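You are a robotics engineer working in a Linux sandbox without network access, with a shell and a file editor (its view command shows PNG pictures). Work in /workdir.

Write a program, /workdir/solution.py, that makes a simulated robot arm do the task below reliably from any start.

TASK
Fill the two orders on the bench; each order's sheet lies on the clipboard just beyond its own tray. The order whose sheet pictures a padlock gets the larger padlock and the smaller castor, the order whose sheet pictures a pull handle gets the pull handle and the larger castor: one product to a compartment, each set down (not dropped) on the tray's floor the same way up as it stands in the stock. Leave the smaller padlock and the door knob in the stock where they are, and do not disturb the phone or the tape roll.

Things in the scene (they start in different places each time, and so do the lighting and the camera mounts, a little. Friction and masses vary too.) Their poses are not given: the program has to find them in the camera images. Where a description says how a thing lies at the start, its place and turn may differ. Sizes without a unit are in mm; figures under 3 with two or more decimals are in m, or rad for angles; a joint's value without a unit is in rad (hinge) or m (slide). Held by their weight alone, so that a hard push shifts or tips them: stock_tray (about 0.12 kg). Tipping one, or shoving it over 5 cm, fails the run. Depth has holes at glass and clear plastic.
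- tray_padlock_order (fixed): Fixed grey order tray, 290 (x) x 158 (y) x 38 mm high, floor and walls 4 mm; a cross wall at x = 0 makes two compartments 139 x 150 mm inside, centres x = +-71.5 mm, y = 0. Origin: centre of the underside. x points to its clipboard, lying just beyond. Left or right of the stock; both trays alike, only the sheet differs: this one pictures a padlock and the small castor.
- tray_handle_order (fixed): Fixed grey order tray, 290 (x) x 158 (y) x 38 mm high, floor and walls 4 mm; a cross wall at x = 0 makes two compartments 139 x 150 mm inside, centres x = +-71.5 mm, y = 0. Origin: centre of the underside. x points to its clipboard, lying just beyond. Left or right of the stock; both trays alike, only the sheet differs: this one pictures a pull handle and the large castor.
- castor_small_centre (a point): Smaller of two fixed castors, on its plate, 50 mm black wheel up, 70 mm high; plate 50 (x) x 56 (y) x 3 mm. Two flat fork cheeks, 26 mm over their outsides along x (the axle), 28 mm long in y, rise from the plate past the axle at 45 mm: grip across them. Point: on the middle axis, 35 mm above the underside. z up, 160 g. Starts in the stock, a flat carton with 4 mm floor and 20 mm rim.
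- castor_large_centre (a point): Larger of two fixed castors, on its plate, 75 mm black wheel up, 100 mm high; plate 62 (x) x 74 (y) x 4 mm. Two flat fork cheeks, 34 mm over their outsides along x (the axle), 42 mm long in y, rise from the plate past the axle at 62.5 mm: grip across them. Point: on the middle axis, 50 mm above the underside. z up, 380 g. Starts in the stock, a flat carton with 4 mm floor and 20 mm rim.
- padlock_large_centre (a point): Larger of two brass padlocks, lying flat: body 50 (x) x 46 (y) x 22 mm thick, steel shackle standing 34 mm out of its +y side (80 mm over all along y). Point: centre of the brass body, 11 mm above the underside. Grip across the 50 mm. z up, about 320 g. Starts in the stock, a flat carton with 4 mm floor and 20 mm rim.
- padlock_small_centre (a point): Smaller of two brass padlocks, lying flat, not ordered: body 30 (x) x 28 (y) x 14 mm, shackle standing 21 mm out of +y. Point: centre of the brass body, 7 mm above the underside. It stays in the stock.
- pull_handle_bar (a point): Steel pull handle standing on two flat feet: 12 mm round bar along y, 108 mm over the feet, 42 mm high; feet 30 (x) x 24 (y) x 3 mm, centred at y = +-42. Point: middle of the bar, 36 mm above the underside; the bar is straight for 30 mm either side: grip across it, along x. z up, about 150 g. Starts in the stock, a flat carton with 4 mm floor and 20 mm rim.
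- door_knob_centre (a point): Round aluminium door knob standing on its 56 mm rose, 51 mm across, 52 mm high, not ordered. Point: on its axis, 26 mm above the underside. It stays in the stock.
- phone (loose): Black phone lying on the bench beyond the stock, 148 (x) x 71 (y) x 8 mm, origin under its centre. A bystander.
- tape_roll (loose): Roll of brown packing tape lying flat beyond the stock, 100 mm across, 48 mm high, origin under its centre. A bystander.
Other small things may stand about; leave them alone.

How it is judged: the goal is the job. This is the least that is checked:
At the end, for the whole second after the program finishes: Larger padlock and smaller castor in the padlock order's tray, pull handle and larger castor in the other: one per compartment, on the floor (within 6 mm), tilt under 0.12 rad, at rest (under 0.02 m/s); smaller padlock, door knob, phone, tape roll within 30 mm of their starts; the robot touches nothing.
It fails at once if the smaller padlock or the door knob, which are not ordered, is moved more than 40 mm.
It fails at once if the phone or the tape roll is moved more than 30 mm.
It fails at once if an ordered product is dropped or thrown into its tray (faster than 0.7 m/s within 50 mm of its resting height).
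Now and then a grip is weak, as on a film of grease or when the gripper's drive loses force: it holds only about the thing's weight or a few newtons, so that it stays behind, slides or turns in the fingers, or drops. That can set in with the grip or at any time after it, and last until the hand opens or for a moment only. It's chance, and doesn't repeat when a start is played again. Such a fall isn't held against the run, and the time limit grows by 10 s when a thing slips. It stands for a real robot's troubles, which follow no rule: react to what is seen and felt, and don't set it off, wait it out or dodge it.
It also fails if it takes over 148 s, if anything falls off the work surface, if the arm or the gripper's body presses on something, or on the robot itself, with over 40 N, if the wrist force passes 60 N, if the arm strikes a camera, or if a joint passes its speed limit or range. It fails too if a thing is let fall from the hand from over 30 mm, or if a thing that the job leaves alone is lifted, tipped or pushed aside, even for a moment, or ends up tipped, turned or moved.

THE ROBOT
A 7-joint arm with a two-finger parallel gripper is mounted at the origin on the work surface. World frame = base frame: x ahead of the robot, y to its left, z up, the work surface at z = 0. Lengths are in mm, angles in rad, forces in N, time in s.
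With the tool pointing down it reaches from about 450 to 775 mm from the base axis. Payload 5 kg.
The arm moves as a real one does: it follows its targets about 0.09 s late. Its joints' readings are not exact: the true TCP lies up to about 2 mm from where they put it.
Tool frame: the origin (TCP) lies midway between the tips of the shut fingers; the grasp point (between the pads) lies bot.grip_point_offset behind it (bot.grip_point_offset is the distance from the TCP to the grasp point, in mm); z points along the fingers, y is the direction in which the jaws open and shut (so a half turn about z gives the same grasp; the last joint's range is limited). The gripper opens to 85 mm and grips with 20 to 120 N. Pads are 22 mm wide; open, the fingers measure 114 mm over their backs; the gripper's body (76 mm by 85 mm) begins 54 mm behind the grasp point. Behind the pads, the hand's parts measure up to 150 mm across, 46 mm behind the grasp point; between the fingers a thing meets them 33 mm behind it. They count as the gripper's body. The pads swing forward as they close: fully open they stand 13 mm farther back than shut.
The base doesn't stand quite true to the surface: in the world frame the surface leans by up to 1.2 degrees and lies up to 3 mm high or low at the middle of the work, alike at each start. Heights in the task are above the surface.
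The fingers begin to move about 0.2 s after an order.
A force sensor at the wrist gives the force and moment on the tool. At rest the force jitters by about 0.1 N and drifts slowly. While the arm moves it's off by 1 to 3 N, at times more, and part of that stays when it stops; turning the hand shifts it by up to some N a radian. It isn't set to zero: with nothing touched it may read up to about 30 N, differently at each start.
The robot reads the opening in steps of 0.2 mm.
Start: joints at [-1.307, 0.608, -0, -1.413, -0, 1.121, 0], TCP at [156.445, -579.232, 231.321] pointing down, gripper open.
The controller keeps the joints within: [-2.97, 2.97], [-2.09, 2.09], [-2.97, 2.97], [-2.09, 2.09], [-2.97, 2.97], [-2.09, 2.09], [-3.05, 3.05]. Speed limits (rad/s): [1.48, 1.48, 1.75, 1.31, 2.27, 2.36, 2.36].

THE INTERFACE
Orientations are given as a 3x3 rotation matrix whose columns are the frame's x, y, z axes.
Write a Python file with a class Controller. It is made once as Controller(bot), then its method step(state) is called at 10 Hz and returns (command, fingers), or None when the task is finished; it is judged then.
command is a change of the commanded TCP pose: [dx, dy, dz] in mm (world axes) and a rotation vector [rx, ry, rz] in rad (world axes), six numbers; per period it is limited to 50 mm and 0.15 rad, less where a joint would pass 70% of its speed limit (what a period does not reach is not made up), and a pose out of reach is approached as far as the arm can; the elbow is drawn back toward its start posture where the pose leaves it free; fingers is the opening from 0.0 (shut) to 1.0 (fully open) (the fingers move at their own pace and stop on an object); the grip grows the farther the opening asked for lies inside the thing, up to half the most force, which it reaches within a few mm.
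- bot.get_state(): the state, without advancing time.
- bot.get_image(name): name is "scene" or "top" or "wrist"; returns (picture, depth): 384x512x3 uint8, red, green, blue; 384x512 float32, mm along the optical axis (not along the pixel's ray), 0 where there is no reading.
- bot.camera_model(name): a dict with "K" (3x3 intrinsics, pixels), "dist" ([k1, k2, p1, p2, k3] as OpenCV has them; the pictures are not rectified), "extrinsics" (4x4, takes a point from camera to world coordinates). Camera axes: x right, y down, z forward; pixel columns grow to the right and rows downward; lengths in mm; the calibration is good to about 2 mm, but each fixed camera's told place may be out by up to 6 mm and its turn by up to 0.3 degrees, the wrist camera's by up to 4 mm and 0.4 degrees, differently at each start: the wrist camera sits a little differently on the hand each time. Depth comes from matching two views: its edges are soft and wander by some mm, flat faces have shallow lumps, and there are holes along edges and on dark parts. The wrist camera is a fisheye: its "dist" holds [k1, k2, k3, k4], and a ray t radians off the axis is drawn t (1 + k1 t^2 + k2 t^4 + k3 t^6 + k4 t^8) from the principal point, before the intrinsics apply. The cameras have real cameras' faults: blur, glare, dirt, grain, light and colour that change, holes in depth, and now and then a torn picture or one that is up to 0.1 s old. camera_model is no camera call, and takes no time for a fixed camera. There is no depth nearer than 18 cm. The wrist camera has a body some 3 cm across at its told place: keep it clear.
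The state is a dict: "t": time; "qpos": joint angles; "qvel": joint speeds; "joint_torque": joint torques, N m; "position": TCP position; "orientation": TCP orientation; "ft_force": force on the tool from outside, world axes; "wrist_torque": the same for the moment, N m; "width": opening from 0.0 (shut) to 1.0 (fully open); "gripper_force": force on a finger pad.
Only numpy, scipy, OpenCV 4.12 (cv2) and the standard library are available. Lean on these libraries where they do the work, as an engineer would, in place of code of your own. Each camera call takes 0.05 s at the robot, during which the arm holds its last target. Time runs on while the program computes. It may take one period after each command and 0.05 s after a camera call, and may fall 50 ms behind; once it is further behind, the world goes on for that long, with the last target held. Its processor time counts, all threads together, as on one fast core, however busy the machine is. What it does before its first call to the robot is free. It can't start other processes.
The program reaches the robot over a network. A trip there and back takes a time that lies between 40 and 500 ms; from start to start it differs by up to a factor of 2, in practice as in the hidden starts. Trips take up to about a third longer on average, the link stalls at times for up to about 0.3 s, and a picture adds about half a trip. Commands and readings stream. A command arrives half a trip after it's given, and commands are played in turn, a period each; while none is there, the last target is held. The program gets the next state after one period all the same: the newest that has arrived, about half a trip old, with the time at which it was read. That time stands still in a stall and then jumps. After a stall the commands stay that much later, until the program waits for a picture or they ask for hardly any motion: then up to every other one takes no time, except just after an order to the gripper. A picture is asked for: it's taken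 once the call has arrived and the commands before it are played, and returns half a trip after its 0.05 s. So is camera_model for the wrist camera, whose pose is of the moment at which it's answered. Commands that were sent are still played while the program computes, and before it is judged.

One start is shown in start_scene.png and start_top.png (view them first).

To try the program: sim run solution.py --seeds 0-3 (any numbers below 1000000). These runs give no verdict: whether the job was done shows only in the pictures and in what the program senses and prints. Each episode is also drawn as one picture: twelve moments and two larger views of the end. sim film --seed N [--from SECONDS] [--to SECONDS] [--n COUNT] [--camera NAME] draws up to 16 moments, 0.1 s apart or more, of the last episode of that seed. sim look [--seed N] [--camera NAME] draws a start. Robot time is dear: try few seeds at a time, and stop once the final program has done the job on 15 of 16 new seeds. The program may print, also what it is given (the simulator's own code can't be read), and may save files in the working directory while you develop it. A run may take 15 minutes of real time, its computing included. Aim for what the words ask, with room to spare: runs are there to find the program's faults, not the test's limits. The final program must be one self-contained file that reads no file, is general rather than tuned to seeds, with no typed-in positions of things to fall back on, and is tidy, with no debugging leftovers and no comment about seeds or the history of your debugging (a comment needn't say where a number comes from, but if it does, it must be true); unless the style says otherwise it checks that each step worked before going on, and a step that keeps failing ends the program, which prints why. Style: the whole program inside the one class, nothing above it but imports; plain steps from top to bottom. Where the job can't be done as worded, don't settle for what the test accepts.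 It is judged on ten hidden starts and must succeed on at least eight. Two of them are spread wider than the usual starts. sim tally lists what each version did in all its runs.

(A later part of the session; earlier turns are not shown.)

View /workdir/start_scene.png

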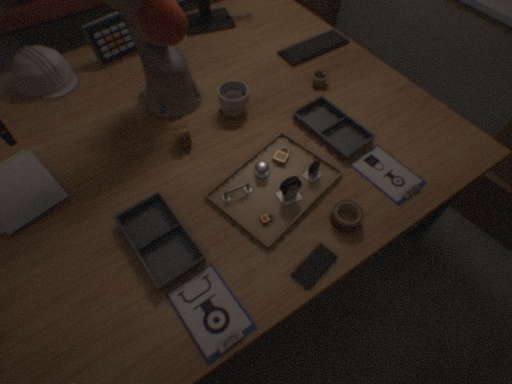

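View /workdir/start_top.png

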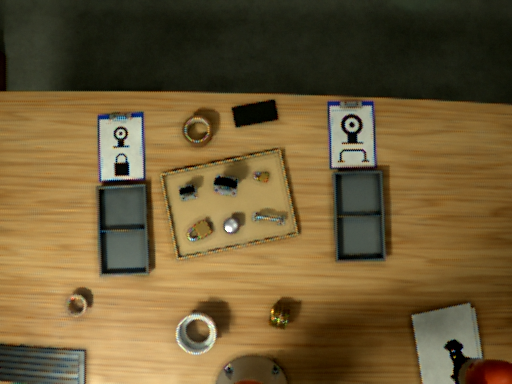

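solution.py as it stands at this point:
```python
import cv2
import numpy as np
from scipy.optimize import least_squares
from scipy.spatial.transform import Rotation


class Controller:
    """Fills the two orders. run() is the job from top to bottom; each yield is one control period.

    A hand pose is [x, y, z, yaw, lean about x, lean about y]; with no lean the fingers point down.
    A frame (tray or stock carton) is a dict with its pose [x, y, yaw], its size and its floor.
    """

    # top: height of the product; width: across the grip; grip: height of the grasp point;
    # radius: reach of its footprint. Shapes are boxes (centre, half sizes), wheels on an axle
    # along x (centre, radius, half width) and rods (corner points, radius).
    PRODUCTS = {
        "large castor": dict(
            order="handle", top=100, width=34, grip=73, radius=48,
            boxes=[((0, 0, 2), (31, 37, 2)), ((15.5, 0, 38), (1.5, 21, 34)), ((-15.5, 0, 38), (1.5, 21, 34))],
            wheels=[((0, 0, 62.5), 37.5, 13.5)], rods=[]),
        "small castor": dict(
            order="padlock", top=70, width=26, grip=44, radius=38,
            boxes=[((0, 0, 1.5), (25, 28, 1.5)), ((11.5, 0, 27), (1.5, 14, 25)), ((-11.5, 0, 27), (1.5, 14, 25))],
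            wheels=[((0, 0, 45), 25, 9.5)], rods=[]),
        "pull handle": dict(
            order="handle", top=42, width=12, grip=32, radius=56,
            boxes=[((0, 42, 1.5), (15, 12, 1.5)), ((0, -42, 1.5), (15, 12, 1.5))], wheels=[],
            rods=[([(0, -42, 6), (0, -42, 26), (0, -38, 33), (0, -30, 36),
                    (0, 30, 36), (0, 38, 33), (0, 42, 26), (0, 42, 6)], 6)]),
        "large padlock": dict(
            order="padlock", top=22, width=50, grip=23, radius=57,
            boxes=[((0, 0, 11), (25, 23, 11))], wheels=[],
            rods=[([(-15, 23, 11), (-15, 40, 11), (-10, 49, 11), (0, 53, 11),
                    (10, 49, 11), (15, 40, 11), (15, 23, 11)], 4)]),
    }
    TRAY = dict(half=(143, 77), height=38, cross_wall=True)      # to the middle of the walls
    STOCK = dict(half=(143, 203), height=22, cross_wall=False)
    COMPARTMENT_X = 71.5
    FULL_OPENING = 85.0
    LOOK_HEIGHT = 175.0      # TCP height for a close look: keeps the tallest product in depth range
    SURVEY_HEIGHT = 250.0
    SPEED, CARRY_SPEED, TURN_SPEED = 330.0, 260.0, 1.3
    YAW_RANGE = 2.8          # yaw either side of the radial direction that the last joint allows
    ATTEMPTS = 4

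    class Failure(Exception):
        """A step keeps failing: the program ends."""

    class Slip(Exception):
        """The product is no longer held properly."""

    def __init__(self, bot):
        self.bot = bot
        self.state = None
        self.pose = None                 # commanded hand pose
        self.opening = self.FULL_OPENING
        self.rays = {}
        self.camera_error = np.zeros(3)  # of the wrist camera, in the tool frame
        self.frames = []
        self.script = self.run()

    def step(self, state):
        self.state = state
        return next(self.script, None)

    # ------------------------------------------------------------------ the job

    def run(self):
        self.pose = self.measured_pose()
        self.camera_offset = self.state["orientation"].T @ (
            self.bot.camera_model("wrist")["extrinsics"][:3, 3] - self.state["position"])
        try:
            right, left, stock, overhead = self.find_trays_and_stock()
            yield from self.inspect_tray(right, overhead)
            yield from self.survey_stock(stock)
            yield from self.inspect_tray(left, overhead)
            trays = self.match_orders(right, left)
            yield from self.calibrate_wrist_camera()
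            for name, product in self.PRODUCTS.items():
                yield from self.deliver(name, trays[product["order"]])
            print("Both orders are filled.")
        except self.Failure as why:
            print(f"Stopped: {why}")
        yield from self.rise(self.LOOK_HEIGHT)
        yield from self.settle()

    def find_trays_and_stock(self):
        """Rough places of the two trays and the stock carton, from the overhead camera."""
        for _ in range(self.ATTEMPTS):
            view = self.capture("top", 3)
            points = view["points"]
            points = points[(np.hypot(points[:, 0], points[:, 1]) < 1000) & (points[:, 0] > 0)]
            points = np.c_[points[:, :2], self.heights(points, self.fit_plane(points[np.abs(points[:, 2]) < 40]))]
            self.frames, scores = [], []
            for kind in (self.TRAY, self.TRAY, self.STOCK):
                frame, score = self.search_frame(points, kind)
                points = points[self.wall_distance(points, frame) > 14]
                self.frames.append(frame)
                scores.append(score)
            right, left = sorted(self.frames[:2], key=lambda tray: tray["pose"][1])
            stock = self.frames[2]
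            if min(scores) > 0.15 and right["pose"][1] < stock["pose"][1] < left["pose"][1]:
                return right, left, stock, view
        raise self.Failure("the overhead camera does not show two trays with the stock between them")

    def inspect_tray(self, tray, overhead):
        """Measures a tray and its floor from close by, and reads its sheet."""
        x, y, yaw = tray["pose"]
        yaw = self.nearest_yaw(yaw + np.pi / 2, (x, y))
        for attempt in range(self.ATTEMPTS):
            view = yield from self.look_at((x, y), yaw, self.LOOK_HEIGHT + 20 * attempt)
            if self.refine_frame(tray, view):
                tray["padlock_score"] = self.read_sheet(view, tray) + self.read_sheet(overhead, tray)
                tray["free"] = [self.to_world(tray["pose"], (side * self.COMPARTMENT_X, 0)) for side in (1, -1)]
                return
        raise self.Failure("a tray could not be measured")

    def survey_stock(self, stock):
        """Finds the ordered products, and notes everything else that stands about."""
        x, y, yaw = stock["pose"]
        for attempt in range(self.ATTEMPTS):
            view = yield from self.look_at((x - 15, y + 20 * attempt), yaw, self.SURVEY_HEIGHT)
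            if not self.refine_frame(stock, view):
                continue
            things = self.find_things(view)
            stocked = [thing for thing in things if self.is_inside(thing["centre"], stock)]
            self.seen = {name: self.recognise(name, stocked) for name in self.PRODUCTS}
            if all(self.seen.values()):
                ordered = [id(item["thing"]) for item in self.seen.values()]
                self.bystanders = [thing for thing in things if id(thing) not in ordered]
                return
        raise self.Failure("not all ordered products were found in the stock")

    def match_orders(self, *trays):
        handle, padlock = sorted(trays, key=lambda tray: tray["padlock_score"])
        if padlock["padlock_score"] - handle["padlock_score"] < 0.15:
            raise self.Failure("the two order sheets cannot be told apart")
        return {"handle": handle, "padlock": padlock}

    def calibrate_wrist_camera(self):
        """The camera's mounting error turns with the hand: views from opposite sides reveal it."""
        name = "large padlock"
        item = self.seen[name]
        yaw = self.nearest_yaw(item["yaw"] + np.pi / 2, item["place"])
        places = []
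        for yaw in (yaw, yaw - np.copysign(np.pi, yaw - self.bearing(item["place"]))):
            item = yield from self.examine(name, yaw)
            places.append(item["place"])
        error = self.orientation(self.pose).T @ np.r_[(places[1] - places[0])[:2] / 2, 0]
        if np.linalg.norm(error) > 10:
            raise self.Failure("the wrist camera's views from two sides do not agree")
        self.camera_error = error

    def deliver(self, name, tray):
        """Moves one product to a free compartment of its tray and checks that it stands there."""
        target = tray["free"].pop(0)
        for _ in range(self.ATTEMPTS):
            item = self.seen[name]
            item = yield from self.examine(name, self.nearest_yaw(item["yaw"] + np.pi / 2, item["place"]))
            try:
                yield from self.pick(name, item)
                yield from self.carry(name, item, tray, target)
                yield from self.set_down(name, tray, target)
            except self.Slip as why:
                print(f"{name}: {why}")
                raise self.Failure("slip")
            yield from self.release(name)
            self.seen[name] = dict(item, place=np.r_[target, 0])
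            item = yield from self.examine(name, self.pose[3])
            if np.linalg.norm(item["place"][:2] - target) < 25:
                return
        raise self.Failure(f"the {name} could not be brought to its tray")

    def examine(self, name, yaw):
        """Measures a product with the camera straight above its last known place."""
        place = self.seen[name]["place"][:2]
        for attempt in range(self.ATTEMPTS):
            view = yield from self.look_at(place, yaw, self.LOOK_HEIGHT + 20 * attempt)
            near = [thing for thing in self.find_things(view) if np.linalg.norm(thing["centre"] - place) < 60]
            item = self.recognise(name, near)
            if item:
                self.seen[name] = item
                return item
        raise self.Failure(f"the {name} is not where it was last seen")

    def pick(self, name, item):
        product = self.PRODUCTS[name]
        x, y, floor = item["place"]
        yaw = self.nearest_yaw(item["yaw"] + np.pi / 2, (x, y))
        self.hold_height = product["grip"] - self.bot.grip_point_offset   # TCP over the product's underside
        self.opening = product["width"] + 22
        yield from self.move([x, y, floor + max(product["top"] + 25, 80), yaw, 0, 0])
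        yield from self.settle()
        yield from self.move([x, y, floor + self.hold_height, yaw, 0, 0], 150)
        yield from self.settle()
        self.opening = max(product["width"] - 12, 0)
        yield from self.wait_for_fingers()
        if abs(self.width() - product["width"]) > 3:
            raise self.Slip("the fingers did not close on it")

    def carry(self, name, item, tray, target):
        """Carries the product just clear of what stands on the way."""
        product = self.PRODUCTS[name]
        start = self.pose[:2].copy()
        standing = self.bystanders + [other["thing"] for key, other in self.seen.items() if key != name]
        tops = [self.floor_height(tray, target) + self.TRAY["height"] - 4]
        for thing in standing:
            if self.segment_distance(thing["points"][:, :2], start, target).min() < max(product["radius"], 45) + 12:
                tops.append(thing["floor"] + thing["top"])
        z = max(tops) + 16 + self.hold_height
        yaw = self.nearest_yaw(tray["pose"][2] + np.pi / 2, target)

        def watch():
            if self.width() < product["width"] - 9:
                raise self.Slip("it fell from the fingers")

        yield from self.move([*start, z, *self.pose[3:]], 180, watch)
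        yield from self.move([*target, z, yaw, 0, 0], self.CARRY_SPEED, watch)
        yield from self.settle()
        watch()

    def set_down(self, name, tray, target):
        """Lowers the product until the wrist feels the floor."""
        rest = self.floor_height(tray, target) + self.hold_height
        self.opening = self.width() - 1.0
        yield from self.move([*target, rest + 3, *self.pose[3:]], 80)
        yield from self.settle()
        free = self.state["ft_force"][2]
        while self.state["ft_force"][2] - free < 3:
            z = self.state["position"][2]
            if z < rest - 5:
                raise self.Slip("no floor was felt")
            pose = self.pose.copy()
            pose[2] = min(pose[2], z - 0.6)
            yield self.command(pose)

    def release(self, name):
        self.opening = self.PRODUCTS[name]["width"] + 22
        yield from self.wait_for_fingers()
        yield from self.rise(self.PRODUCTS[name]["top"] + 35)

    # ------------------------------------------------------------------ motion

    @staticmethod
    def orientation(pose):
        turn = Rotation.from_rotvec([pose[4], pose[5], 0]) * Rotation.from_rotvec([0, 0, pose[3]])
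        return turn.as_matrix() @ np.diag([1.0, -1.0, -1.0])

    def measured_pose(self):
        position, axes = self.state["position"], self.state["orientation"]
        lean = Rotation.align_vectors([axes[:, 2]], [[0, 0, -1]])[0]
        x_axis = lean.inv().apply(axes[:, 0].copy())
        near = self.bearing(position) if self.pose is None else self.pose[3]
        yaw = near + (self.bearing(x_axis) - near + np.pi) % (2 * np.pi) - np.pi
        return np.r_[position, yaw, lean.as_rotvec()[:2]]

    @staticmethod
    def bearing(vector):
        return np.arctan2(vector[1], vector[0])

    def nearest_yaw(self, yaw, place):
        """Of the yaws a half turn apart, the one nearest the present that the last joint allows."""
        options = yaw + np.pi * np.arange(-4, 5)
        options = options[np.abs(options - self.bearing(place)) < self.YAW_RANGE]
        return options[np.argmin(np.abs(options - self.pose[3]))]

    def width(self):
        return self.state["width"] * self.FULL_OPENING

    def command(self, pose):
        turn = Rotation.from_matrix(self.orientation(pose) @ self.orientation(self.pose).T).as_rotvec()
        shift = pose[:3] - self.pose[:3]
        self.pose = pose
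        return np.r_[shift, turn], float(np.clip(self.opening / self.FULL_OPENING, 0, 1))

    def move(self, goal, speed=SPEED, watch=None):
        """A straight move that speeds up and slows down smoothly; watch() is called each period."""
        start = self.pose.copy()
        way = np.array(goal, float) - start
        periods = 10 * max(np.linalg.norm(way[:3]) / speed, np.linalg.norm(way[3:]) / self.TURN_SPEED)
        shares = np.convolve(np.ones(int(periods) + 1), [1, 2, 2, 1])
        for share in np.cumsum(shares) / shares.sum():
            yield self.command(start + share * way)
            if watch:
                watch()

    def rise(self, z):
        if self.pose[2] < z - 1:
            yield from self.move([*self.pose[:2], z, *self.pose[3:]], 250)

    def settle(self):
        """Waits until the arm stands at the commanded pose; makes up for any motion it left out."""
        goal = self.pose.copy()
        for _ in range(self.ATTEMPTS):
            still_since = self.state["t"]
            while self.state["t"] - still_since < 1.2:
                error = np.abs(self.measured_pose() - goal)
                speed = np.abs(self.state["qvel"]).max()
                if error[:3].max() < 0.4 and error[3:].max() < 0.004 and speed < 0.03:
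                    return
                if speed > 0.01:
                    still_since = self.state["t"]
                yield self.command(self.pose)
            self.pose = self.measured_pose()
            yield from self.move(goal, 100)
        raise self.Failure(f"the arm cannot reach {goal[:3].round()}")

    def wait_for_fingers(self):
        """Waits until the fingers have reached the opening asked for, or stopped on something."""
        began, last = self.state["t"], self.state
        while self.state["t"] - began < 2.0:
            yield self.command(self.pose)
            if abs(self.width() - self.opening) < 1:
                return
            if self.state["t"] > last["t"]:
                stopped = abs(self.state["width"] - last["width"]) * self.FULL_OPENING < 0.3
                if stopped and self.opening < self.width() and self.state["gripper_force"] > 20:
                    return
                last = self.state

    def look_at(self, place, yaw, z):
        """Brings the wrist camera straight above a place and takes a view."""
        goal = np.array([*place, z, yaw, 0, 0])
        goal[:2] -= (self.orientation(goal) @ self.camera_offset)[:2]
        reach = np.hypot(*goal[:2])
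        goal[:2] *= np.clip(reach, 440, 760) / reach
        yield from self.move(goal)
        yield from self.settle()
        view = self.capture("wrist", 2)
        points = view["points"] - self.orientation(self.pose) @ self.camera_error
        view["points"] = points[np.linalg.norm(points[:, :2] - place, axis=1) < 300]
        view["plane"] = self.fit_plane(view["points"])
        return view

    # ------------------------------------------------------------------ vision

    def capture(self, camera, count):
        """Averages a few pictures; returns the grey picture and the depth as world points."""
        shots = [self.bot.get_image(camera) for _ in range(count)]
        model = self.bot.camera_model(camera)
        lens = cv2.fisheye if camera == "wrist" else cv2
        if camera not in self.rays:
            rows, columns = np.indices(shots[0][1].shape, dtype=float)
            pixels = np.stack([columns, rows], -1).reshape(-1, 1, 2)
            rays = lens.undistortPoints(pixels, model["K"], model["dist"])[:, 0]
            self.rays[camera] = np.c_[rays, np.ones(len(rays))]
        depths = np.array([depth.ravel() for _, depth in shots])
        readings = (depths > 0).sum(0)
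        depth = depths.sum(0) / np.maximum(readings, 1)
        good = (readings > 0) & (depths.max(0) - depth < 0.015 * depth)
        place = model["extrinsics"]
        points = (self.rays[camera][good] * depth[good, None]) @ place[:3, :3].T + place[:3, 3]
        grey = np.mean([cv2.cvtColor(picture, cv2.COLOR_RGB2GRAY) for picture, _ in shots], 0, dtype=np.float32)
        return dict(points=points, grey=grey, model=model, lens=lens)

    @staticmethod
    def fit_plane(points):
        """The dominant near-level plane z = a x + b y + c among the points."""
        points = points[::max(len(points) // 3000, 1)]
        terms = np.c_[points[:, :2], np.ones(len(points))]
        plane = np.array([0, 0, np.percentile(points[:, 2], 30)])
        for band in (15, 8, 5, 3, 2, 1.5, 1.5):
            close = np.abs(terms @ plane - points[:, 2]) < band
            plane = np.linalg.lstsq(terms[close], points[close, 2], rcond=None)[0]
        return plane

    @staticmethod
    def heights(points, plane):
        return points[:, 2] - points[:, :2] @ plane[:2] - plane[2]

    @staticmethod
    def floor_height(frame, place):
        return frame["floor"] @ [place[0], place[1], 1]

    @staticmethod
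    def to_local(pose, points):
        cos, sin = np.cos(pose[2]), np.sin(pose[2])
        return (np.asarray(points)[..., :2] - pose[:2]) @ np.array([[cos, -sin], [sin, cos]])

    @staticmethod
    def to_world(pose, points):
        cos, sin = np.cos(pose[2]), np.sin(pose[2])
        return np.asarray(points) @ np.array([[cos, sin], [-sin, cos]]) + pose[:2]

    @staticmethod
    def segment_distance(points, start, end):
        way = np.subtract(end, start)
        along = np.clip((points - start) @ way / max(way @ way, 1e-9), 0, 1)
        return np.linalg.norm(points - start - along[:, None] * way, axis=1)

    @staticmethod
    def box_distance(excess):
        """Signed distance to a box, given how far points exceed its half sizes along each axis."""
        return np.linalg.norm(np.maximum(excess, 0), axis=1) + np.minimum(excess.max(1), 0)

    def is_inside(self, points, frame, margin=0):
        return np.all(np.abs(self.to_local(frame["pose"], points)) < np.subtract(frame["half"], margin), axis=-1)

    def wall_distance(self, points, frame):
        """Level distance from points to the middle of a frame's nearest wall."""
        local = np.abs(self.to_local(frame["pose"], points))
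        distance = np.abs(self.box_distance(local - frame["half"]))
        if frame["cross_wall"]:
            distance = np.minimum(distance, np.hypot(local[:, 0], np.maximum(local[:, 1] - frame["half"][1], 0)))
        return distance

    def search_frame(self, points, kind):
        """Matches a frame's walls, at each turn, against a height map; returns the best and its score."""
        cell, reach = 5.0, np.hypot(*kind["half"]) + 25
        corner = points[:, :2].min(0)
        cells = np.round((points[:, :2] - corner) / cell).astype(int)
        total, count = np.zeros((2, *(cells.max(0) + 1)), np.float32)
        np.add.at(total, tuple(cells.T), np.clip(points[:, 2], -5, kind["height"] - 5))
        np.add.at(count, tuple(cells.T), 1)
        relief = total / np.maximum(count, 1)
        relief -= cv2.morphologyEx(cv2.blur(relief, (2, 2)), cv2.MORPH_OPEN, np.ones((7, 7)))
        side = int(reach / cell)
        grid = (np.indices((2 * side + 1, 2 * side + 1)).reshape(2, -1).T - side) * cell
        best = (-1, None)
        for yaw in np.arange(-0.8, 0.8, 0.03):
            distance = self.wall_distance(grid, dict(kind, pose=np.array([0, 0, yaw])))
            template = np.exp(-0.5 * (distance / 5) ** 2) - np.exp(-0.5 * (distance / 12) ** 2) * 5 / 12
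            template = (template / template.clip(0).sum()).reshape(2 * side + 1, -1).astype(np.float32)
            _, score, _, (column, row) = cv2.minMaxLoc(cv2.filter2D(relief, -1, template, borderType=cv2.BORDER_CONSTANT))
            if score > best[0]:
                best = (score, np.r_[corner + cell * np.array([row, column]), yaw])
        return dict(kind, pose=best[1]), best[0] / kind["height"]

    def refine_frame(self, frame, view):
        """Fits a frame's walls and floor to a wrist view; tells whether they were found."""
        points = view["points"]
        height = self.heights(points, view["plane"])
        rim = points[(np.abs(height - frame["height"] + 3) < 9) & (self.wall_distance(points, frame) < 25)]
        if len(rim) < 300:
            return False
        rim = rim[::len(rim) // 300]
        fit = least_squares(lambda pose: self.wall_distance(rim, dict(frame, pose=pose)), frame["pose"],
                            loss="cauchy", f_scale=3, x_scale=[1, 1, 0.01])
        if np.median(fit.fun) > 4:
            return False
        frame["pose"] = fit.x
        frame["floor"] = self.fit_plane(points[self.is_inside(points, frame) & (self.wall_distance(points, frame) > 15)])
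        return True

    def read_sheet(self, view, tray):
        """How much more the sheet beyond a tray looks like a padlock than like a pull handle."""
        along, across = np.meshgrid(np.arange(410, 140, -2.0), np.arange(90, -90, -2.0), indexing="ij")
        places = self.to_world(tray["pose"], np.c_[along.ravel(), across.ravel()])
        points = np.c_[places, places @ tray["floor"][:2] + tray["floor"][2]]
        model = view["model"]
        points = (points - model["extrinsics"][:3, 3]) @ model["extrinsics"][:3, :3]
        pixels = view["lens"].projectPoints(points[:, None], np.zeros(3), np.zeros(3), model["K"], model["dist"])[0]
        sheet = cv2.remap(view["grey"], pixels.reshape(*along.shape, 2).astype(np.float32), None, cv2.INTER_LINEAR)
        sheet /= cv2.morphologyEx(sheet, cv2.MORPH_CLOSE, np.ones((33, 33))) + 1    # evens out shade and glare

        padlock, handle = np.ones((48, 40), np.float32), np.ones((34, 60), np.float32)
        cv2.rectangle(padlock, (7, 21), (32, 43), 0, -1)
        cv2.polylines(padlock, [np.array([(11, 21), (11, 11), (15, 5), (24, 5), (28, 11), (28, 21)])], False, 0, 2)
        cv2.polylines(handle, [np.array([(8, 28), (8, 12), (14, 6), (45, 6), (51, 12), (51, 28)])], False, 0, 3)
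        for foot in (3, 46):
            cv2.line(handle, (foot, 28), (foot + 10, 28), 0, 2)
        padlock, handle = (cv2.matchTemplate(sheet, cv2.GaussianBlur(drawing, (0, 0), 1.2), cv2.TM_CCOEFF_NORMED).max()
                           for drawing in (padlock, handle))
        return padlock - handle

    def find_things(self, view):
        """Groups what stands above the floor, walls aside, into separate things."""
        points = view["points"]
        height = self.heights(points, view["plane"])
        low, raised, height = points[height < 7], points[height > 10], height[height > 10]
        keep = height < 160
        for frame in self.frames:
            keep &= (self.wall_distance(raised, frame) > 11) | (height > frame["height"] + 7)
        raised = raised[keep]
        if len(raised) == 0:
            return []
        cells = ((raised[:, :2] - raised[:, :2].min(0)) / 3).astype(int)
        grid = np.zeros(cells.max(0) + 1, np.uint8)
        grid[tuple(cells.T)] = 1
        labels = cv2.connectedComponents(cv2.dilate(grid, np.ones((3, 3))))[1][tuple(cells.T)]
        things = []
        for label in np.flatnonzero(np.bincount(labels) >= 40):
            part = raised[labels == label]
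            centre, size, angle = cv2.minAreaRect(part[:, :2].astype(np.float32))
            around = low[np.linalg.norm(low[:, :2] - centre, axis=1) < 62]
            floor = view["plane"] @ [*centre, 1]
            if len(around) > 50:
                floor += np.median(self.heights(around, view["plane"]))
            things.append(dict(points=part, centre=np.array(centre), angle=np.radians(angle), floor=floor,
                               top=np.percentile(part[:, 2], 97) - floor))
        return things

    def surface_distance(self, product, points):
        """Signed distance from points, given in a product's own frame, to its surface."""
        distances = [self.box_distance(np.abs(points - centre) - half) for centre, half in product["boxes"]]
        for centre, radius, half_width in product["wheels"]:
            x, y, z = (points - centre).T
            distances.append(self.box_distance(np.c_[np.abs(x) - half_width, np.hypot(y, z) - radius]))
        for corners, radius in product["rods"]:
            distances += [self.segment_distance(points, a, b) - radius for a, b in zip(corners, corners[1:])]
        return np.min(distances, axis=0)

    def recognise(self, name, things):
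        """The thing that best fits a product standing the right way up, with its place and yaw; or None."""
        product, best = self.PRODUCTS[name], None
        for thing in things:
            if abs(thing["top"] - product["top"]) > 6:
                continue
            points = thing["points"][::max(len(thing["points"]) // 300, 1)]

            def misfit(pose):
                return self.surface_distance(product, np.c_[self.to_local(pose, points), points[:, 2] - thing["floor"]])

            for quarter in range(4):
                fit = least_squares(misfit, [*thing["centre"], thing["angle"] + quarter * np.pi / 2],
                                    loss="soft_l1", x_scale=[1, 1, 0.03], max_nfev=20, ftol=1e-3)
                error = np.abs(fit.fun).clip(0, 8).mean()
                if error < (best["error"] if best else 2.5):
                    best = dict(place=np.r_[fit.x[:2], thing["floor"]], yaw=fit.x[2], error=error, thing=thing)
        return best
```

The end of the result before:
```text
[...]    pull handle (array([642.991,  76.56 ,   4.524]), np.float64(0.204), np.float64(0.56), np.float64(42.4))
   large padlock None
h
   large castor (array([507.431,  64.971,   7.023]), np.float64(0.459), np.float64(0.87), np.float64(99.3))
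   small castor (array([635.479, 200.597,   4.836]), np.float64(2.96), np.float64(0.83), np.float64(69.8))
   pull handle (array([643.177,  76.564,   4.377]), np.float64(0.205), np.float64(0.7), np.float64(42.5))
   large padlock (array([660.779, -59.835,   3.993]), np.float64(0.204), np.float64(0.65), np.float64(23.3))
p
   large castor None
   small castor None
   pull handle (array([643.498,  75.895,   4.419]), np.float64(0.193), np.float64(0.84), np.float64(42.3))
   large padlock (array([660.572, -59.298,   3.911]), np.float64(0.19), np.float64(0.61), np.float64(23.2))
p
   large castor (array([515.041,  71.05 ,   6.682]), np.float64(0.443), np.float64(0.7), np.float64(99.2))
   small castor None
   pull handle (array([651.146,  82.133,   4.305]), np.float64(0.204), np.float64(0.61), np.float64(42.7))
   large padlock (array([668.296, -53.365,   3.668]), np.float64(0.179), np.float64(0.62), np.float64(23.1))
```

```bash
cd /workdir; sed -i 's/half=(143, 203), height=22/half=(141, 200), height=20/; s/min(scores) > 0.15/min(scores) > 0.1/' solution.py
cat > wrap.txt <<'E'

import pickle as _p, os as _o, inspect as _i
_B=Controller
class Controller(_B):
    def __init__(s,bot):
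        n=len(_o.listdir('logs')); s.lf=open('logs/%03d.pk'%n,'wb'); print('log',n); s.phase=''
        np.set_printoptions(precision=2,suppress=True)
        super().__init__(bot)
    def step(s,st):
        r=super().step(st)
        _p.dump(('s',s.phase,st,s.pose.copy(),s.opening),s.lf); s.lf.flush()
        return r
    def capture(s,cam,n):
        b=s.bot; L=[]
        class P:
            def get_image(_,c): x=b.get_image(c); L.append(x); return x
            def camera_model(_,c): return b.camera_model(c)
        s.bot=P()
        try: v=super().capture(cam,n)
        finally: s.bot=b
        _p.dump(('i',cam,s.phase,s.state['t'],L,v['model'],s.pose.copy(),s.camera_error.copy()),s.lf)
        return v
def _w(n):
    f=getattr(_B,n)
    def g(s,*a,**k):
        s.phase=n+' '+(a[0] if a and isinstance(a[0],str) else ''); ph=s.phase; t=s.state['t']
        r=yield from f(s,*a,**k)
        x=''
        if n in('examine','search') and r: x='%s yaw %.2f err %.2f top %.1f'%(r['place'],r['yaw'],r['error'],r['thing']['top'])
        if n=='inspect_tray': x='%s sheet %.2f'%(a[0]['pose'],a[0]['padlock_score'])
        if n=='survey_stock': x='%s z570 %.1f'%(a[0]['pose'],s.floor_height(a[0],(570,0)))
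        if n=='calibrate_wrist_camera': x=s.camera_error
        if n in('pick','carry'): x='w %.1f g %.0f'%(s.width(),s.state['gripper_force'])
        if n=='set_down': x='dz %.1f g %.0f'%(s.state['position'][2]-s.floor_height(a[1],a[2])-s.hold_height,s.state['gripper_force'])
        print('%.1f-%.1f'%(t,s.state['t']),ph,x)
        return r
    setattr(Controller,n,g)
for _n in 'inspect_tray survey_stock calibrate_wrist_camera examine pick carry set_down release search stand_up'.split():
    if hasattr(_B,_n): _w(_n)
E
cat > go.sh <<'E'
cat solution.py wrap.txt $2 > dev.py; sim run dev.py --seeds $1
E
cat > lg.py <<'E'
import pickle,sys,numpy as np
def load(n):
    f=open('logs/%03d.pk'%n,'rb');L=[]
    try:
        while 1:L.append(pickle.load(f))
    except Exception:return L
if __name__=='__main__':
    for r in load(int(sys.argv[1])):
        if r[0]=='s' and float(sys.argv[2])<=r[2]['t']<=float(sys.argv[3]):
            s=r[2];print('%.2f %-22s cz %.1f p %s F %s M %s o %.1f w %.1f g %.1f'%(s['t'],r[1],r[3][2],s['position'].round(1),s['ft_force'].round(1),s['wrist_torque'].round(2),r[4],s['width']*85,s['gripper_force']))
E
mkdir -p logs; bash go.sh 1
```

```text
seed 1: ran (80.28 s, 1.77 s of it while the program computed)
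  peaks (forces smoothed over 0.04 s; joint_speed as a share of its limit): {'wrist_N': 31.94, 'joint_speed': 0.62}
  printed:
    log 0
    0.0-3.5 inspect_tray  [ 440.74 -299.1     0.13] sheet 0.96
    3.5-10.2 survey_stock  [573.86  76.86   0.09] z570 4.6
    10.2-16.3 inspect_tray  [450.82 405.24  -0.03] sheet -0.74
    16.3-19.0 examine large padlock [660.65 -60.42   3.88] yaw 0.19 err 0.60 top 23.2
    19.0-26.8 examine large padlock [667.35 -52.76   3.73] yaw 0.17 err 0.55 top 23.1
    16.3-26.8 calibrate_wrist_camera  [-3.07 -4.06  0.  ]
    26.8-28.7 examine large castor [511.31  66.82   6.17] yaw 3.63 err 0.88 top 100.1
    28.7-31.7 pick large castor w 33.1 g 59
    31.7-34.3 carry large castor w 32.8 g 60
    34.3-36.6 set_down large castor dz 1.0 g 60
    36.6-37.7 release large castor 
    37.7-38.6 examine large castor [521.87 403.35   6.51] yaw 3.12 err 0.86 top 100.1
    38.6-40.5 examine small castor [639.44 202.49   4.55] yaw 2.91 err 0.82 top 70.2
    40.5-43.5 pick small castor w 25.3 g 57
    43.5-46.9 carry small castor w 25.3 g 58
    46.9-49.2 set_down small castor dz 0.5 g 58
    49.2-50.3 release small castor 
    50.3-51.2 examine small castor [ 512.36 -289.62    5.06] yaw 3.32 err 0.67 top 70.2
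    51.2-53.6 examine pull handle [646.88  80.04   4.18] yaw 3.35 err 0.62 top 42.5
    53.6-56.7 pick pull handle w 10.2 g 58
    56.7-59.7 carry pull handle w 10.2 g 58
    59.7-62.6 set_down pull handle dz -0.1 g 59
    62.6-63.7 release pull handle 
    63.7-64.7 examine pull handle [379.41 406.81   8.17] yaw 3.11 err 0.75 top 42.5
    64.7-67.5 examine large padlock [664.76 -55.73   3.75] yaw 0.19 err 0.62 top 23.1
    67.5-70.7 pick large padlock w 48.4 g 63
    70.7-73.5 carry large padlock w 48.4 g 62
    73.5-76.4 set_down large padlock dz 0.7 g 64
    76.4-77.4 release large padlock 
    77.4-78.5 examine large padlock [ 368.98 -308.9     6.9 ] yaw 0.11 err 0.64 top 23.3
    Both orders are filled.
seed 1 drawn, picture: /workdir/pics/film_4_1.png
1 run
```

View /workdir/pics/film_4_1.png

```bash
cd /workdir; python3 lg.py 0 30.5 37.5; python3 lg.py 0 72.8 77; python3 lg.py 0 3.4 11 | cut -c1-70 | sed -n '1~3p'
```

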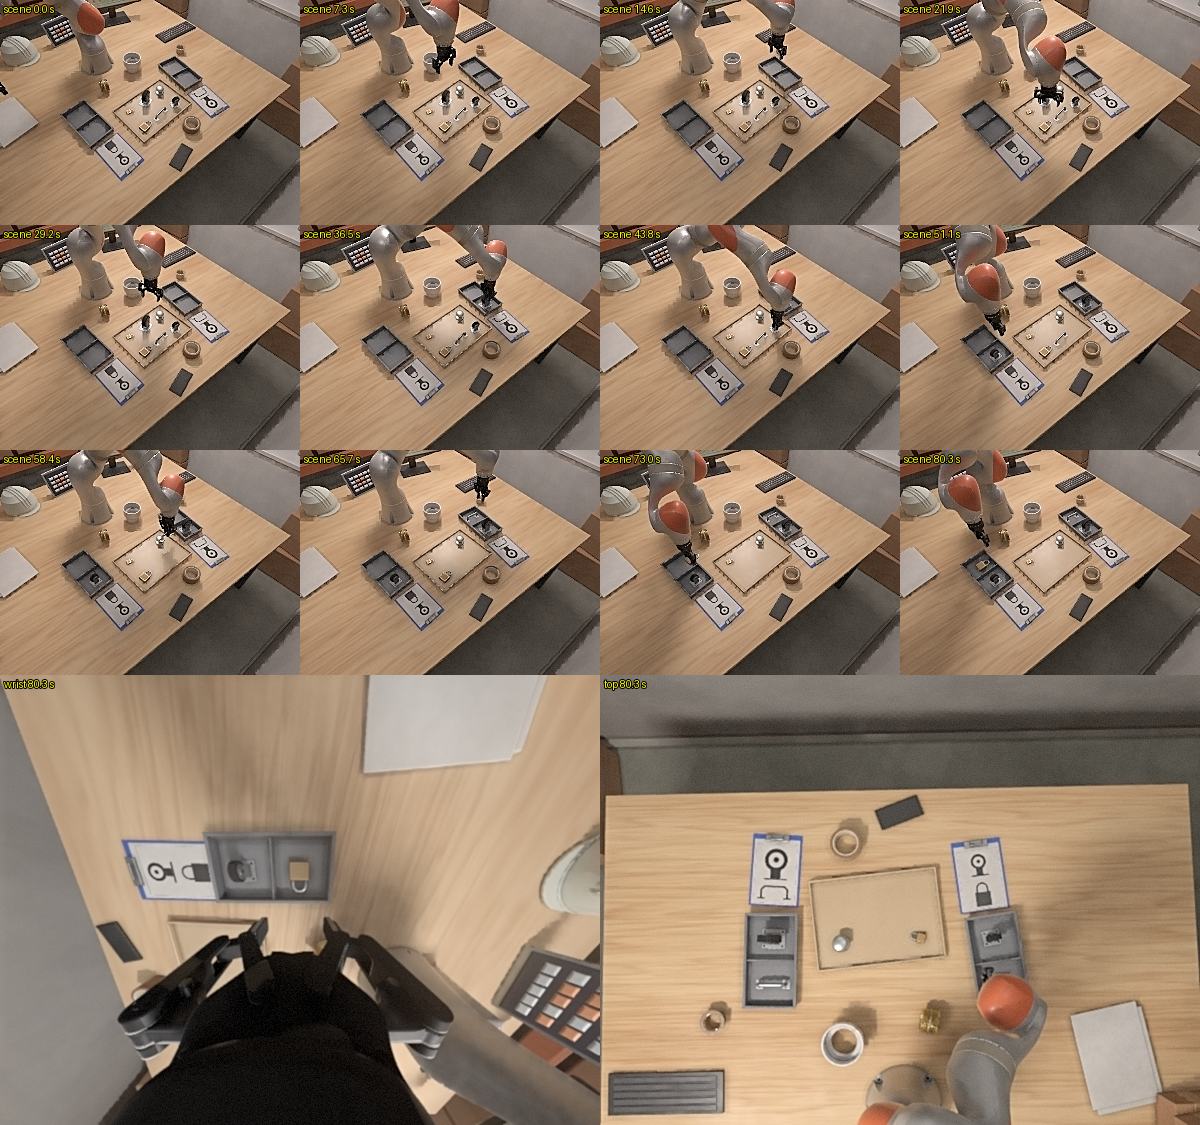

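```text
30.57 pick large castor      cz 69.9 p [511.5  66.8 107.3] F [ 2.3 -7.2 -2.9] M [0.02 0.   0.  ] o 56.0 w 55.9 g 0.0
30.67 pick large castor      cz 62.8 p [511.4  66.8  93.4] F [ 1.6 -6.5 -3.1] M [0.01 0.01 0.01] o 56.0 w 55.9 g 0.0
30.77 pick large castor      cz 60.5 p [511.3  66.8  79.9] F [ 0.8 -6.9 -3.9] M [0.02 0.01 0.01] o 56.0 w 55.9 g 0.0
30.88 pick large castor      cz 60.5 p [511.2  66.8  68.4] F [ 1.4 -7.  -3.9] M [0.02 0.01 0.01] o 56.0 w 55.9 g 0.0
30.98 pick large castor      cz 60.5 p [511.2  66.8  62.6] F [ 1.9 -7.1 -4.1] M [0.02 0.01 0.01] o 56.0 w 55.9 g 0.0
31.07 pick large castor      cz 60.5 p [511.2  66.8  60.6] F [ 1.8 -7.  -3.7] M [0.02 0.01 0.01] o 22.0 w 55.9 g 0.0
31.18 pick large castor      cz 60.5 p [511.3  66.8  60.5] F [ 1.8 -6.9 -3.3] M [0.02 0.   0.01] o 22.0 w 55.9 g 0.0
31.27 pick large castor      cz 60.5 p [511.3  66.8  60.5] F [ 1.8 -7.3 -3.2] M [0.02 0.   0.01] o 22.0 w 55.9 g 0.0
31.38 pick large castor      cz 60.5 p [511.3  66.8  60.5] F [ 1.8 -7.1 -3.4] M [0.02 0.   0.01] o 22.0 w 55.5 g 0.0
31.48 pick large castor      cz 60.5 p [511.3  66.8  60.5] F [ 1.8 -7.  -3.4] M [0.02 0.   0.  ] o 22.0 w 41.5 g 0.0
31.57 pick large castor      cz 60.5 p [511.5  66.8  60.8] F [ 0.6 -7.   8.2] M [-0.19  0.58 -0.01] o 22.0 w 33.1 g 58.7
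31.68 carry large castor     cz 63.4 p [511.5  66.8  60.8] F [ 0.9 -6.8  9.1] M [-0.23  0.56 -0.01] o 22.0 w 33.1 g 59.0
31.77 carry large castor     cz 72.0 p [511.5  66.8  60.7] F [ 0.9 -6.8  9.2] M [-0.22  0.55 -0.01] o 22.0 w 33.1 g 59.0
31.88 carry large castor     cz 86.5 p [511.3  66.8  61.3] F [ 1.5 -6.9 -6.9] M [0.02 0.01 0.  ] o 22.0 w 32.8 g 59.6
31.98 carry large castor     cz 103.9 p [511.1  66.8  65.3] F [ 1.5 -6.8 -7.4] M [0.02 0.02 0.01] o 22.0 w 32.8 g 59.6
32.08 carry large castor     cz 118.3 p [511.1  66.8  75. ] F [ 1.4 -6.9 -8.3] M [0.02 0.02 0.  ] o 22.0 w 32.8 g 59.6
32.17 carry large castor     cz 127.0 p [511.2  66.8  89.7] F [ 1.7 -7.4 -7.4] M [0.02 0.02 0.01] o 22.0 w 32.8 g 59.6
32.27 carry large castor     cz 129.9 p [511.3  66.8 106. ] F [ 1.5 -7.2 -5.8] M [0.02 0.01 0.  ] o 22.0 w 32.8 g 59.6
32.37 carry large castor     cz 129.9 p [511.4  66.8 118.3] F [ 1.9 -6.6 -5.3] M [0.02 0.01 0.  ] o 22.0 w 32.8 g 59.6
32.48 carry large castor     cz 129.9 p [511.4  66.8 126.9] F [ 1.6 -7.  -5.2] M [0.02 0.01 0.  ] o 22.0 w 32.8 g 59.6
32.57 carry large castor     cz 129.9 p [511.4  67.6 129.5] F [ 1.7 -8.1 -5.7] M [-0.05  0.02  0.  ] o 22.0 w 32.8 g 59.6
32.67 carry large castor     cz 129.9 p [511.6  74.  129.8] F [ 1.5 -8.8 -6.2] M [-0.12  0.01  0.01] o 22.0 w 32.8 g 59.6
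32.77 carry large castor     cz 129.9 p [512.1  88.3 129.8] F [ 1.2 -8.4 -6.2] M [-0.11  0.01  0.01] o 22.0 w 32.8 g 59.6
32.88 carry large castor     cz 129.9 p [512.9 110.3 129.8] F [ 1.4 -7.8 -5.3] M [-0.05  0.01  0.01] o 22.0 w 32.8 g 59.6
32.98 carry large castor     cz 129.9 p [513.7 135.8 129.8] F [ 0.8 -7.  -5.7] M [0.01 0.01 0.02] o 22.0 w 32.8 g 59.6
33.07 carry large castor     cz 129.9 p [514.5 159.5 129.8] F [ 1.  -7.2 -6.3] M [0.02 0.   0.02] o 22.0 w 32.8 g 59.6
33.17 carry large castor     cz 129.9 p [515.4 187.6 129.8] F [ 1.1 -7.3 -6.3] M [0.01 0.   0.02] o 22.0 w 32.8 g 59.6
33.27 carry large castor     cz 129.9 p [516.3 213.5 129.8] F [ 1.8 -8.  -5.5] M [0.01 0.   0.02] o 22.0 w 32.8 g 59.6
33.38 carry large castor     cz 129.9 p [517.1 239.3 129.8] F [ 0.7 -7.9 -7. ] M [ 0.02 -0.01  0.03] o 22.0 w 32.8 g 59.6
33.48 carry large castor     cz 129.9 p [518.  265.1 129.8] F [ 1.2 -7.5 -6.8] M [ 0.01 -0.01  0.03] o 22.0 w 32.8 g 59.6
33.57 carry large castor     cz 129.9 p [518.7 288.9 129.8] F [ 0.2 -6.8 -6.6] M [0.01 0.   0.03] o 22.0 w 32.8 g 59.5
33.67 carry large castor     cz 129.9 p [519.7 316.9 129.8] F [ 1.3 -6.6 -5.6] M [ 0.01 -0.01  0.04] o 22.0 w 32.8 g 59.5
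33.77 carry large castor     cz 129.9 p [520.5 342.8 129.8] F [ 1.1 -7.7 -6.8] M [ 0.01 -0.01  0.04] o 22.0 w 32.8 g 59.5
33.88 carry large castor     cz 129.9 p [521.2 367.6 129.8] F [ 0.4 -7.2 -5.5] M [ 0.08 -0.01  0.04] o 22.0 w 32.8 g 59.5
33.98 carry large castor     cz 129.9 p [521.7 387.3 129.7] F [ 0.6 -6.9 -6.8] M [ 0.15 -0.    0.05] o 22.0 w 32.8 g 59.5
34.08 carry large castor     cz 129.9 p [521.9 398.8 129.7] F [ 0.4 -6.5 -6.3] M [0.14 0.   0.05] o 22.0 w 32.8 g 59.5
34.17 carry large castor     cz 129.9 p [522.  402.6 129.7] F [ 0.5 -7.  -6.5] M [ 0.09 -0.01  0.05] o 22.0 w 32.8 g 59.5
34.27 set_down large castor  cz 128.7 p [522.2 402.9 129.7] F [ 0.3 -7.8 -6. ] M [ 0.02 -0.01  0.04] o 31.8 w 32.8 g 59.5
34.38 set_down large castor  cz 125.0 p [522.2 403.  129.8] F [ 0.3 -8.2 -6.2] M [ 0.01 -0.01  0.05] o 31.8 w 32.8 g 59.5
34.48 set_down large castor  cz 118.8 p [522.2 402.9 129.4] F [ 0.4 -7.9 -6. ] M [ 0.01 -0.01  0.05] o 31.8 w 32.8 g 59.5
34.58 set_down large castor  cz 111.4 p [522.2 403.  127.7] F [ 0.4 -8.  -5.3] M [ 0.01 -0.01  0.05] o 31.8 w 32.8 g 59.5
34.67 set_down large castor  cz 104.0 p [522.3 403.  123.6] F [ 0.3 -8.1 -5.5] M [ 0.01 -0.01  0.04] o 31.8 w 32.8 g 59.5
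34.77 set_down large castor  cz 96.7 p [522.3 403.  117.3] F [ 0.3 -8.2 -6. ] M [ 0.01 -0.01  0.05] o 31.8 w 32.8 g 59.5
34.88 set_down large castor  cz 89.3 p [522.3 403.  110. ] F [ 0.7 -8.4 -6.4] M [ 0.01 -0.01  0.05] o 31.8 w 32.8 g 59.5
34.98 set_down large castor  cz 81.9 p [522.2 403.  102.7] F [ 0.4 -8.1 -5.8] M [ 0.   -0.01  0.05] o 31.8 w 32.8 g 59.5
35.08 set_down large castor  cz 74.5 p [522.2 403.   95.3] F [ 0.4 -8.1 -6.4] M [ 0.01 -0.01  0.05] o 31.8 w 32.8 g 59.5
35.17 set_down large castor  cz 68.4 p [522.2 402.9  87.9] F [ 0.5 -8.3 -6.2] M [ 0.01 -0.01  0.05] o 31.8 w 32.8 g 59.5
35.27 set_down large castor  cz 64.7 p [522.2 403.   80.5] F [ 0.2 -7.8 -6.2] M [ 0.02 -0.01  0.05] o 31.8 w 32.8 g 59.5
35.38 set_down large castor  cz 63.5 p [522.2 403.   73.4] F [ 0.6 -7.6 -6.4] M [ 0.01 -0.    0.04] o 31.8 w 32.8 g 59.5
35.48 set_down large castor  cz 63.5 p [522.1 402.9  67.8] F [ 0.5 -7.9 -6.2] M [ 0.01 -0.    0.05] o 31.8 w 32.8 g 59.5
35.58 set_down large castor  cz 63.5 p [522.1 402.9  64.5] F [ 0.3 -7.9 -6.6] M [ 0.01 -0.    0.05] o 31.8 w 32.8 g 59.5
35.67 set_down large castor  cz 62.8 p [522.2 402.9  63.4] F [ 0.5 -7.8 -6.2] M [ 0.02 -0.01  0.05] o 31.8 w 32.8 g 59.5
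35.77 set_down large castor  cz 62.7 p [522.2 402.9  63.3] F [ 0.4 -7.9 -6.3] M [ 0.01 -0.01  0.05] o 31.8 w 32.8 g 59.5
35.88 set_down large castor  cz 62.6 p [522.2 403.   63.2] F [ 0.4 -7.8 -5.9] M [ 0.01 -0.01  0.05] o 31.8 w 32.8 g 59.5
35.98 set_down large castor  cz 62.2 p [522.2 403.   62.8] F [ 0.5 -7.8 -6.3] M [ 0.01 -0.    0.05] o 31.8 w 32.8 g 59.5
36.08 set_down large castor  cz 62.0 p [522.2 403.   62.6] F [ 0.4 -7.9 -5.9] M [ 0.01 -0.01  0.05] o 31.8 w 32.8 g 59.5
36.17 set_down large castor  cz 61.7 p [522.2 403.   62.3] F [ 0.4 -8.  -6. ] M [ 0.01 -0.01  0.05] o 31.8 w 32.8 g 59.5
36.27 set_down large castor  cz 61.4 p [522.2 403.   62. ] F [ 0.3 -7.9 -6.2] M [ 0.01 -0.01  0.05] o 31.8 w 32.8 g 59.5
36.38 set_down large castor  cz 61.2 p [522.2 403.   61.8] F [ 0.3 -7.9 -5.8] M [ 0.01 -0.01  0.04] o 31.8 w 32.8 g 59.5
36.46 set_down large castor  cz 61.0 p [522.2 402.9  61.6] F [ 0.3 -7.8 -5.2] M [0.02 0.02 0.04] o 31.8 w 32.8 g 59.5
36.58 release large castor   cz 61.0 p [522.3 403.1  61.4] F [-0.3 -7.3  0.2] M [-0.01  0.34  0.01] o 56.0 w 32.8 g 60.4
36.67 release large castor   cz 61.0 p [522.2 403.2  61.4] F [-0.7 -7.2  3.9] M [-0.08  0.58  0.  ] o 56.0 w 32.8 g 60.9
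36.77 release large castor   cz 61.0 p [522.3 403.2  61.3] F [-1.  -7.2  5.6] M [-0.14  0.71 -0.  ] o 56.0 w 32.8 g 61.2
36.88 release large castor   cz 61.0 p [522.3 403.2  61.3] F [-1.  -7.2  5.8] M [-0.15  0.72 -0.  ] o 56.0 w 32.8 g 61.2
36.98 release large castor   cz 61.0 p [522.3 403.   61. ] F [ 0.5 -8.2 -2.9] M [ 0.01 -0.02  0.05] o 56.0 w 46.2 g 0.0
37.08 release large castor   cz 65.1 p [522.3 403.   61. ] F [ 0.5 -8.  -2.9] M [ 0.01 -0.02  0.05] o 56.0 w 55.9 g 0.0
37.17 release large castor   cz 77.4 p [522.3 403.   61. ] F [ 0.6 -8.  -3. ] M [ 0.01 -0.01  0.05] o 56.0 w 55.9 g 0.0
37.27 release large castor   cz 98.0 p [522.2 402.9  61.8] F [ 0.1 -7.8 -3.9] M [ 0.01 -0.01  0.05] o 56.0 w 55.9 g 0.0
37.38 release large castor   cz 118.6 p [522.1 402.9  67.9] F [ 0.4 -7.  -4.8] M [ 0.01 -0.01  0.05] o 56.0 w 55.9 g 0.0
37.48 release large castor   cz 130.9 p [522.1 402.9  81.6] F [ 0.7 -8.  -4.5] M [ 0.01 -0.01  0.05] o 56.0 w 55.9 g 0.0
72.86 carry large padlock    cz 95.5 p [ 459.8 -231.7   95.5] F [ 1.2 -7.5 -6.7] M [ 0.01 -0.    0.03] o 38.0 w 48.4 g 62.5
72.96 carry large padlock    cz 95.5 p [ 440.2 -248.5   95.5] F [ 1.  -7.8 -7. ] M [0.01 0.   0.03] o 38.0 w 48.4 g 62.5
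73.06 carry large padlock    cz 95.5 p [ 420.5 -265.3   95.4] F [ 1.1 -7.3 -6.7] M [ 0.01 -0.    0.03] o 38.0 w 48.4 g 62.5
73.16 carry large padlock    cz 95.5 p [ 401.2 -281.9   95.5] F [-0.9 -8.2 -7.9] M [-0.05  0.07  0.04] o 38.0 w 48.4 g 62.5
73.26 carry large padlock    cz 95.5 p [ 384.9 -295.8   95.5] F [-0.3 -9.4 -7.8] M [-0.13  0.16  0.04] o 38.0 w 48.4 g 62.5
73.36 carry large padlock    cz 95.5 p [ 374.5 -304.6   95.5] F [-0.9 -9.4 -7.2] M [-0.14  0.16  0.03] o 38.0 w 48.4 g 62.5
73.46 carry large padlock    cz 95.5 p [ 370.3 -308.    95.4] F [-0.1 -8.3 -6.8] M [-0.06  0.08  0.04] o 38.0 w 48.4 g 62.5
73.55 set_down large padlock cz 94.3 p [ 369.8 -308.5   95.5] F [ 1.  -7.7 -7.2] M [-0.    0.01  0.04] o 47.4 w 48.4 g 62.5
73.66 set_down large padlock cz 90.6 p [ 369.8 -308.5   95.5] F [ 0.8 -7.6 -7. ] M [ 0.01 -0.01  0.04] o 47.4 w 48.4 g 62.5
73.69 set_down large padlock cz 84.4 p [ 369.8 -308.5   95.5] F [ 0.9 -7.6 -6.9] M [ 0.01 -0.01  0.04] o 47.4 w 48.4 g 62.5
73.86 set_down large padlock cz 77.0 p [ 369.8 -308.5   94.5] F [ 1.  -7.6 -7.7] M [ 0.01 -0.    0.04] o 47.4 w 48.4 g 62.5
73.96 set_down large padlock cz 69.6 p [ 369.9 -308.5   93.2] F [ 0.9 -7.4 -6.5] M [ 0.01 -0.02  0.04] o 47.4 w 48.4 g 62.5
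74.05 set_down large padlock cz 62.2 p [ 369.9 -308.6   89.6] F [ 0.5 -7.8 -6.2] M [-0.   -0.01  0.04] o 47.4 w 48.4 g 62.5
74.15 set_down large padlock cz 54.7 p [ 369.8 -308.6   83.5] F [ 1.  -7.4 -6.3] M [ 0.   -0.    0.04] o 47.4 w 48.4 g 62.5
74.26 set_down large padlock cz 47.3 p [ 369.8 -308.5   75.6] F [ 1.4 -7.8 -7.1] M [ 0.   -0.    0.04] o 47.4 w 48.4 g 62.5
74.36 set_down large padlock cz 39.9 p [ 369.8 -308.5   68.2] F [ 0.6 -7.6 -7.4] M [ 0.   -0.    0.03] o 47.4 w 48.4 g 62.5
74.46 set_down large padlock cz 32.5 p [ 369.8 -308.6   60.8] F [ 0.3 -7.8 -7.1] M [ 0.   -0.01  0.04] o 47.4 w 48.4 g 62.5
74.56 set_down large padlock cz 25.1 p [ 369.8 -308.5   53.4] F [ 0.8 -8.1 -7.1] M [ 0.   -0.01  0.03] o 47.4 w 48.4 g 62.5
74.66 set_down large padlock cz 18.9 p [ 369.8 -308.6   45.9] F [ 0.9 -7.8 -7. ] M [ 0.01 -0.01  0.04] o 47.4 w 48.4 g 62.5
74.76 set_down large padlock cz 15.2 p [ 369.8 -308.5   38.5] F [ 0.6 -7.8 -6.8] M [ 0.   -0.    0.03] o 47.4 w 48.4 g 62.5
74.86 set_down large padlock cz 13.9 p [ 369.8 -308.5   31.1] F [ 0.8 -7.4 -7.1] M [ 0.01 -0.01  0.03] o 47.4 w 48.4 g 62.5
74.96 set_down large padlock cz 13.9 p [ 369.8 -308.5   24.1] F [ 0.6 -7.4 -6.8] M [-0.    0.    0.03] o 47.4 w 48.4 g 62.5
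75.05 set_down large padlock cz 13.9 p [ 369.7 -308.5   18.8] F [ 0.4 -7.8 -7.2] M [ 0.   -0.    0.04] o 47.4 w 48.4 g 62.5
75.16 set_down large padlock cz 13.9 p [ 369.7 -308.5   15.1] F [ 0.9 -7.6 -7.5] M [ 0.01 -0.    0.04] o 47.4 w 48.4 g 62.5
75.25 set_down large padlock cz 13.4 p [ 369.7 -308.5   14. ] F [ 1.  -7.7 -7.4] M [ 0.   -0.    0.04] o 47.4 w 48.4 g 62.5
75.35 set_down large padlock cz 13.3 p [ 369.8 -308.5   13.9] F [ 0.9 -7.8 -7. ] M [ 0.01 -0.    0.04] o 47.4 w 48.4 g 62.5
75.46 set_down large padlock cz 13.1 p [ 369.8 -308.5   13.7] F [ 0.9 -7.8 -6.9] M [ 0.   -0.01  0.04] o 47.4 w 48.4 g 62.5
75.56 set_down large padlock cz 12.8 p [ 369.8 -308.5   13.4] F [ 0.8 -7.7 -7. ] M [0.01 0.   0.04] o 47.4 w 48.4 g 62.5
75.66 set_down large padlock cz 12.6 p [ 369.8 -308.5   13.2] F [ 0.9 -7.6 -7. ] M [ 0.01 -0.    0.04] o 47.4 w 48.4 g 62.5
75.76 set_down large padlock cz 12.4 p [ 369.8 -308.5   13. ] F [ 0.8 -7.7 -6.8] M [-0.   -0.01  0.04] o 47.4 w 48.4 g 62.5
75.86 set_down large padlock cz 12.1 p [ 369.8 -308.5   12.7] F [ 0.9 -7.5 -7. ] M [ 0.   -0.    0.04] o 47.4 w 48.4 g 62.5
75.96 set_down large padlock cz 11.8 p [ 369.7 -308.5   12.4] F [ 1.  -7.6 -6.7] M [ 0.   -0.    0.04] o 47.4 w 48.4 g 62.5
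76.06 set_down large padlock cz 11.7 p [ 369.8 -308.6   12.3] F [ 0.9 -7.6 -6.9] M [0.   0.   0.04] o 47.4 w 48.4 g 62.5
76.16 set_down large padlock cz 11.4 p [ 369.8 -308.5   12. ] F [ 0.8 -7.8 -6.9] M [ 0.   -0.01  0.04] o 47.4 w 48.4 g 62.5
76.26 set_down large padlock cz 11.1 p [ 369.8 -308.5   11.7] F [ 0.8 -7.4 -4.8] M [0.03 0.04 0.04] o 47.4 w 48.4 g 62.8
76.36 release large padlock  cz 11.1 p [ 369.7 -308.5   11.7] F [-1.6 -5.4  8.7] M [0.44 0.6  0.03] o 72.0 w 48.4 g 64.2
76.46 release large padlock  cz 11.1 p [ 369.8 -308.5   11.6] F [-4.1 -3.2 22.3] M [0.87 1.12 0.02] o 72.0 w 48.4 g 65.8
76.55 release large padlock  cz 11.1 p [ 369.8 -308.5   11.6] F [-5.3 -2.4 28. ] M [1.08 1.37 0.02] o 72.0 w 48.4 g 66.5
76.66 release large padlock  cz 11.1 p [ 369.8 -308.5   11.6] F [-5.2 -2.2 27.8] M [1.09 1.37 0.02] o 72.0 w 48.4 g 66.5
76.76 release large padlock  cz 11.1 p [ 369.9 -308.6   11.2] F [ 0.9 -7.6 -2.9] M [ 0.02 -0.01  0.04] o 72.0 w 61.5 g 0.0
76.86 release large padlock  cz 15.0 p [ 369.8 -308.6   11.1] F [ 0.9 -7.9 -3. ] M [ 0.01 -0.02  0.04] o 72.0 w 71.9 g 0.0
76.96 release large padlock  cz 26.4 p [ 369.9 -308.6   11.1] F [ 1.  -7.8 -3.2] M [ 0.02 -0.02  0.04] o 72.0 w 71.9 g 0.0
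3.45 survey_stock           cz 176.0 p [ 428.4 -225.6  175. ] F [ 0.7 
4.30 survey_stock           cz 190.6 p [ 430.2 -217.5  177. ] F [ 1.1 
4.59 survey_stock           cz 209.4 p [ 443.  -159.7  191.2] F [ 1.9 
4.88 survey_stock           cz 228.1 p [459.  -85.6 209.4] F [ 2.3 -6.
5.19 survey_stock           cz 245.8 p [476.   -7.3 228.7] F [ 2.6 -5.
5.49 survey_stock           cz 250.0 p [491.   62.7 245.9] F [ 2.8 -2.
5.80 survey_stock           cz 250.0 p [494.5  79.5 250. ] F [ 2.1 -3.
6.10 survey_stock           cz 250.0 p [494.5  79.4 250. ] F [ 1.9 -3.
6.40 survey_stock           cz 250.0 p [494.5  79.5 250. ] F [ 2.  -3.
6.70 survey_stock           cz 250.0 p [494.5  79.4 250. ] F [ 2.  -3.
6.99 survey_stock           cz 250.0 p [494.4  79.5 250. ] F [ 2.  -3.
7.30 survey_stock           cz 250.0 p [494.5  79.5 250. ] F [ 2.  -3.
7.60 survey_stock           cz 250.0 p [494.5  79.4 250. ] F [ 2.1 -3.
7.90 survey_stock           cz 250.0 p [494.5  79.4 250. ] F [ 2.  -3.
8.20 survey_stock           cz 250.0 p [494.5  79.5 250. ] F [ 2.1 -3.
8.50 survey_stock           cz 250.0 p [494.5  79.5 250. ] F [ 2.3 -3.
8.80 survey_stock           cz 250.0 p [494.5  79.4 250. ] F [ 1.9 -3.
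9.10 survey_stock           cz 250.0 p [494.5  79.4 250. ] F [ 1.9 -3.
9.40 survey_stock           cz 250.0 p [494.5  79.4 250. ] F [ 2.1 -3.
9.70 survey_stock           cz 250.0 p [494.5  79.4 250. ] F [ 2.  -3.
10.00 survey_stock           cz 250.0 p [494.5  79.4 250. ] F [ 2.1 -3
10.99 inspect_tray           cz 245.8 p [494.5  79.4 250. ] F [ 2.2 -3
```

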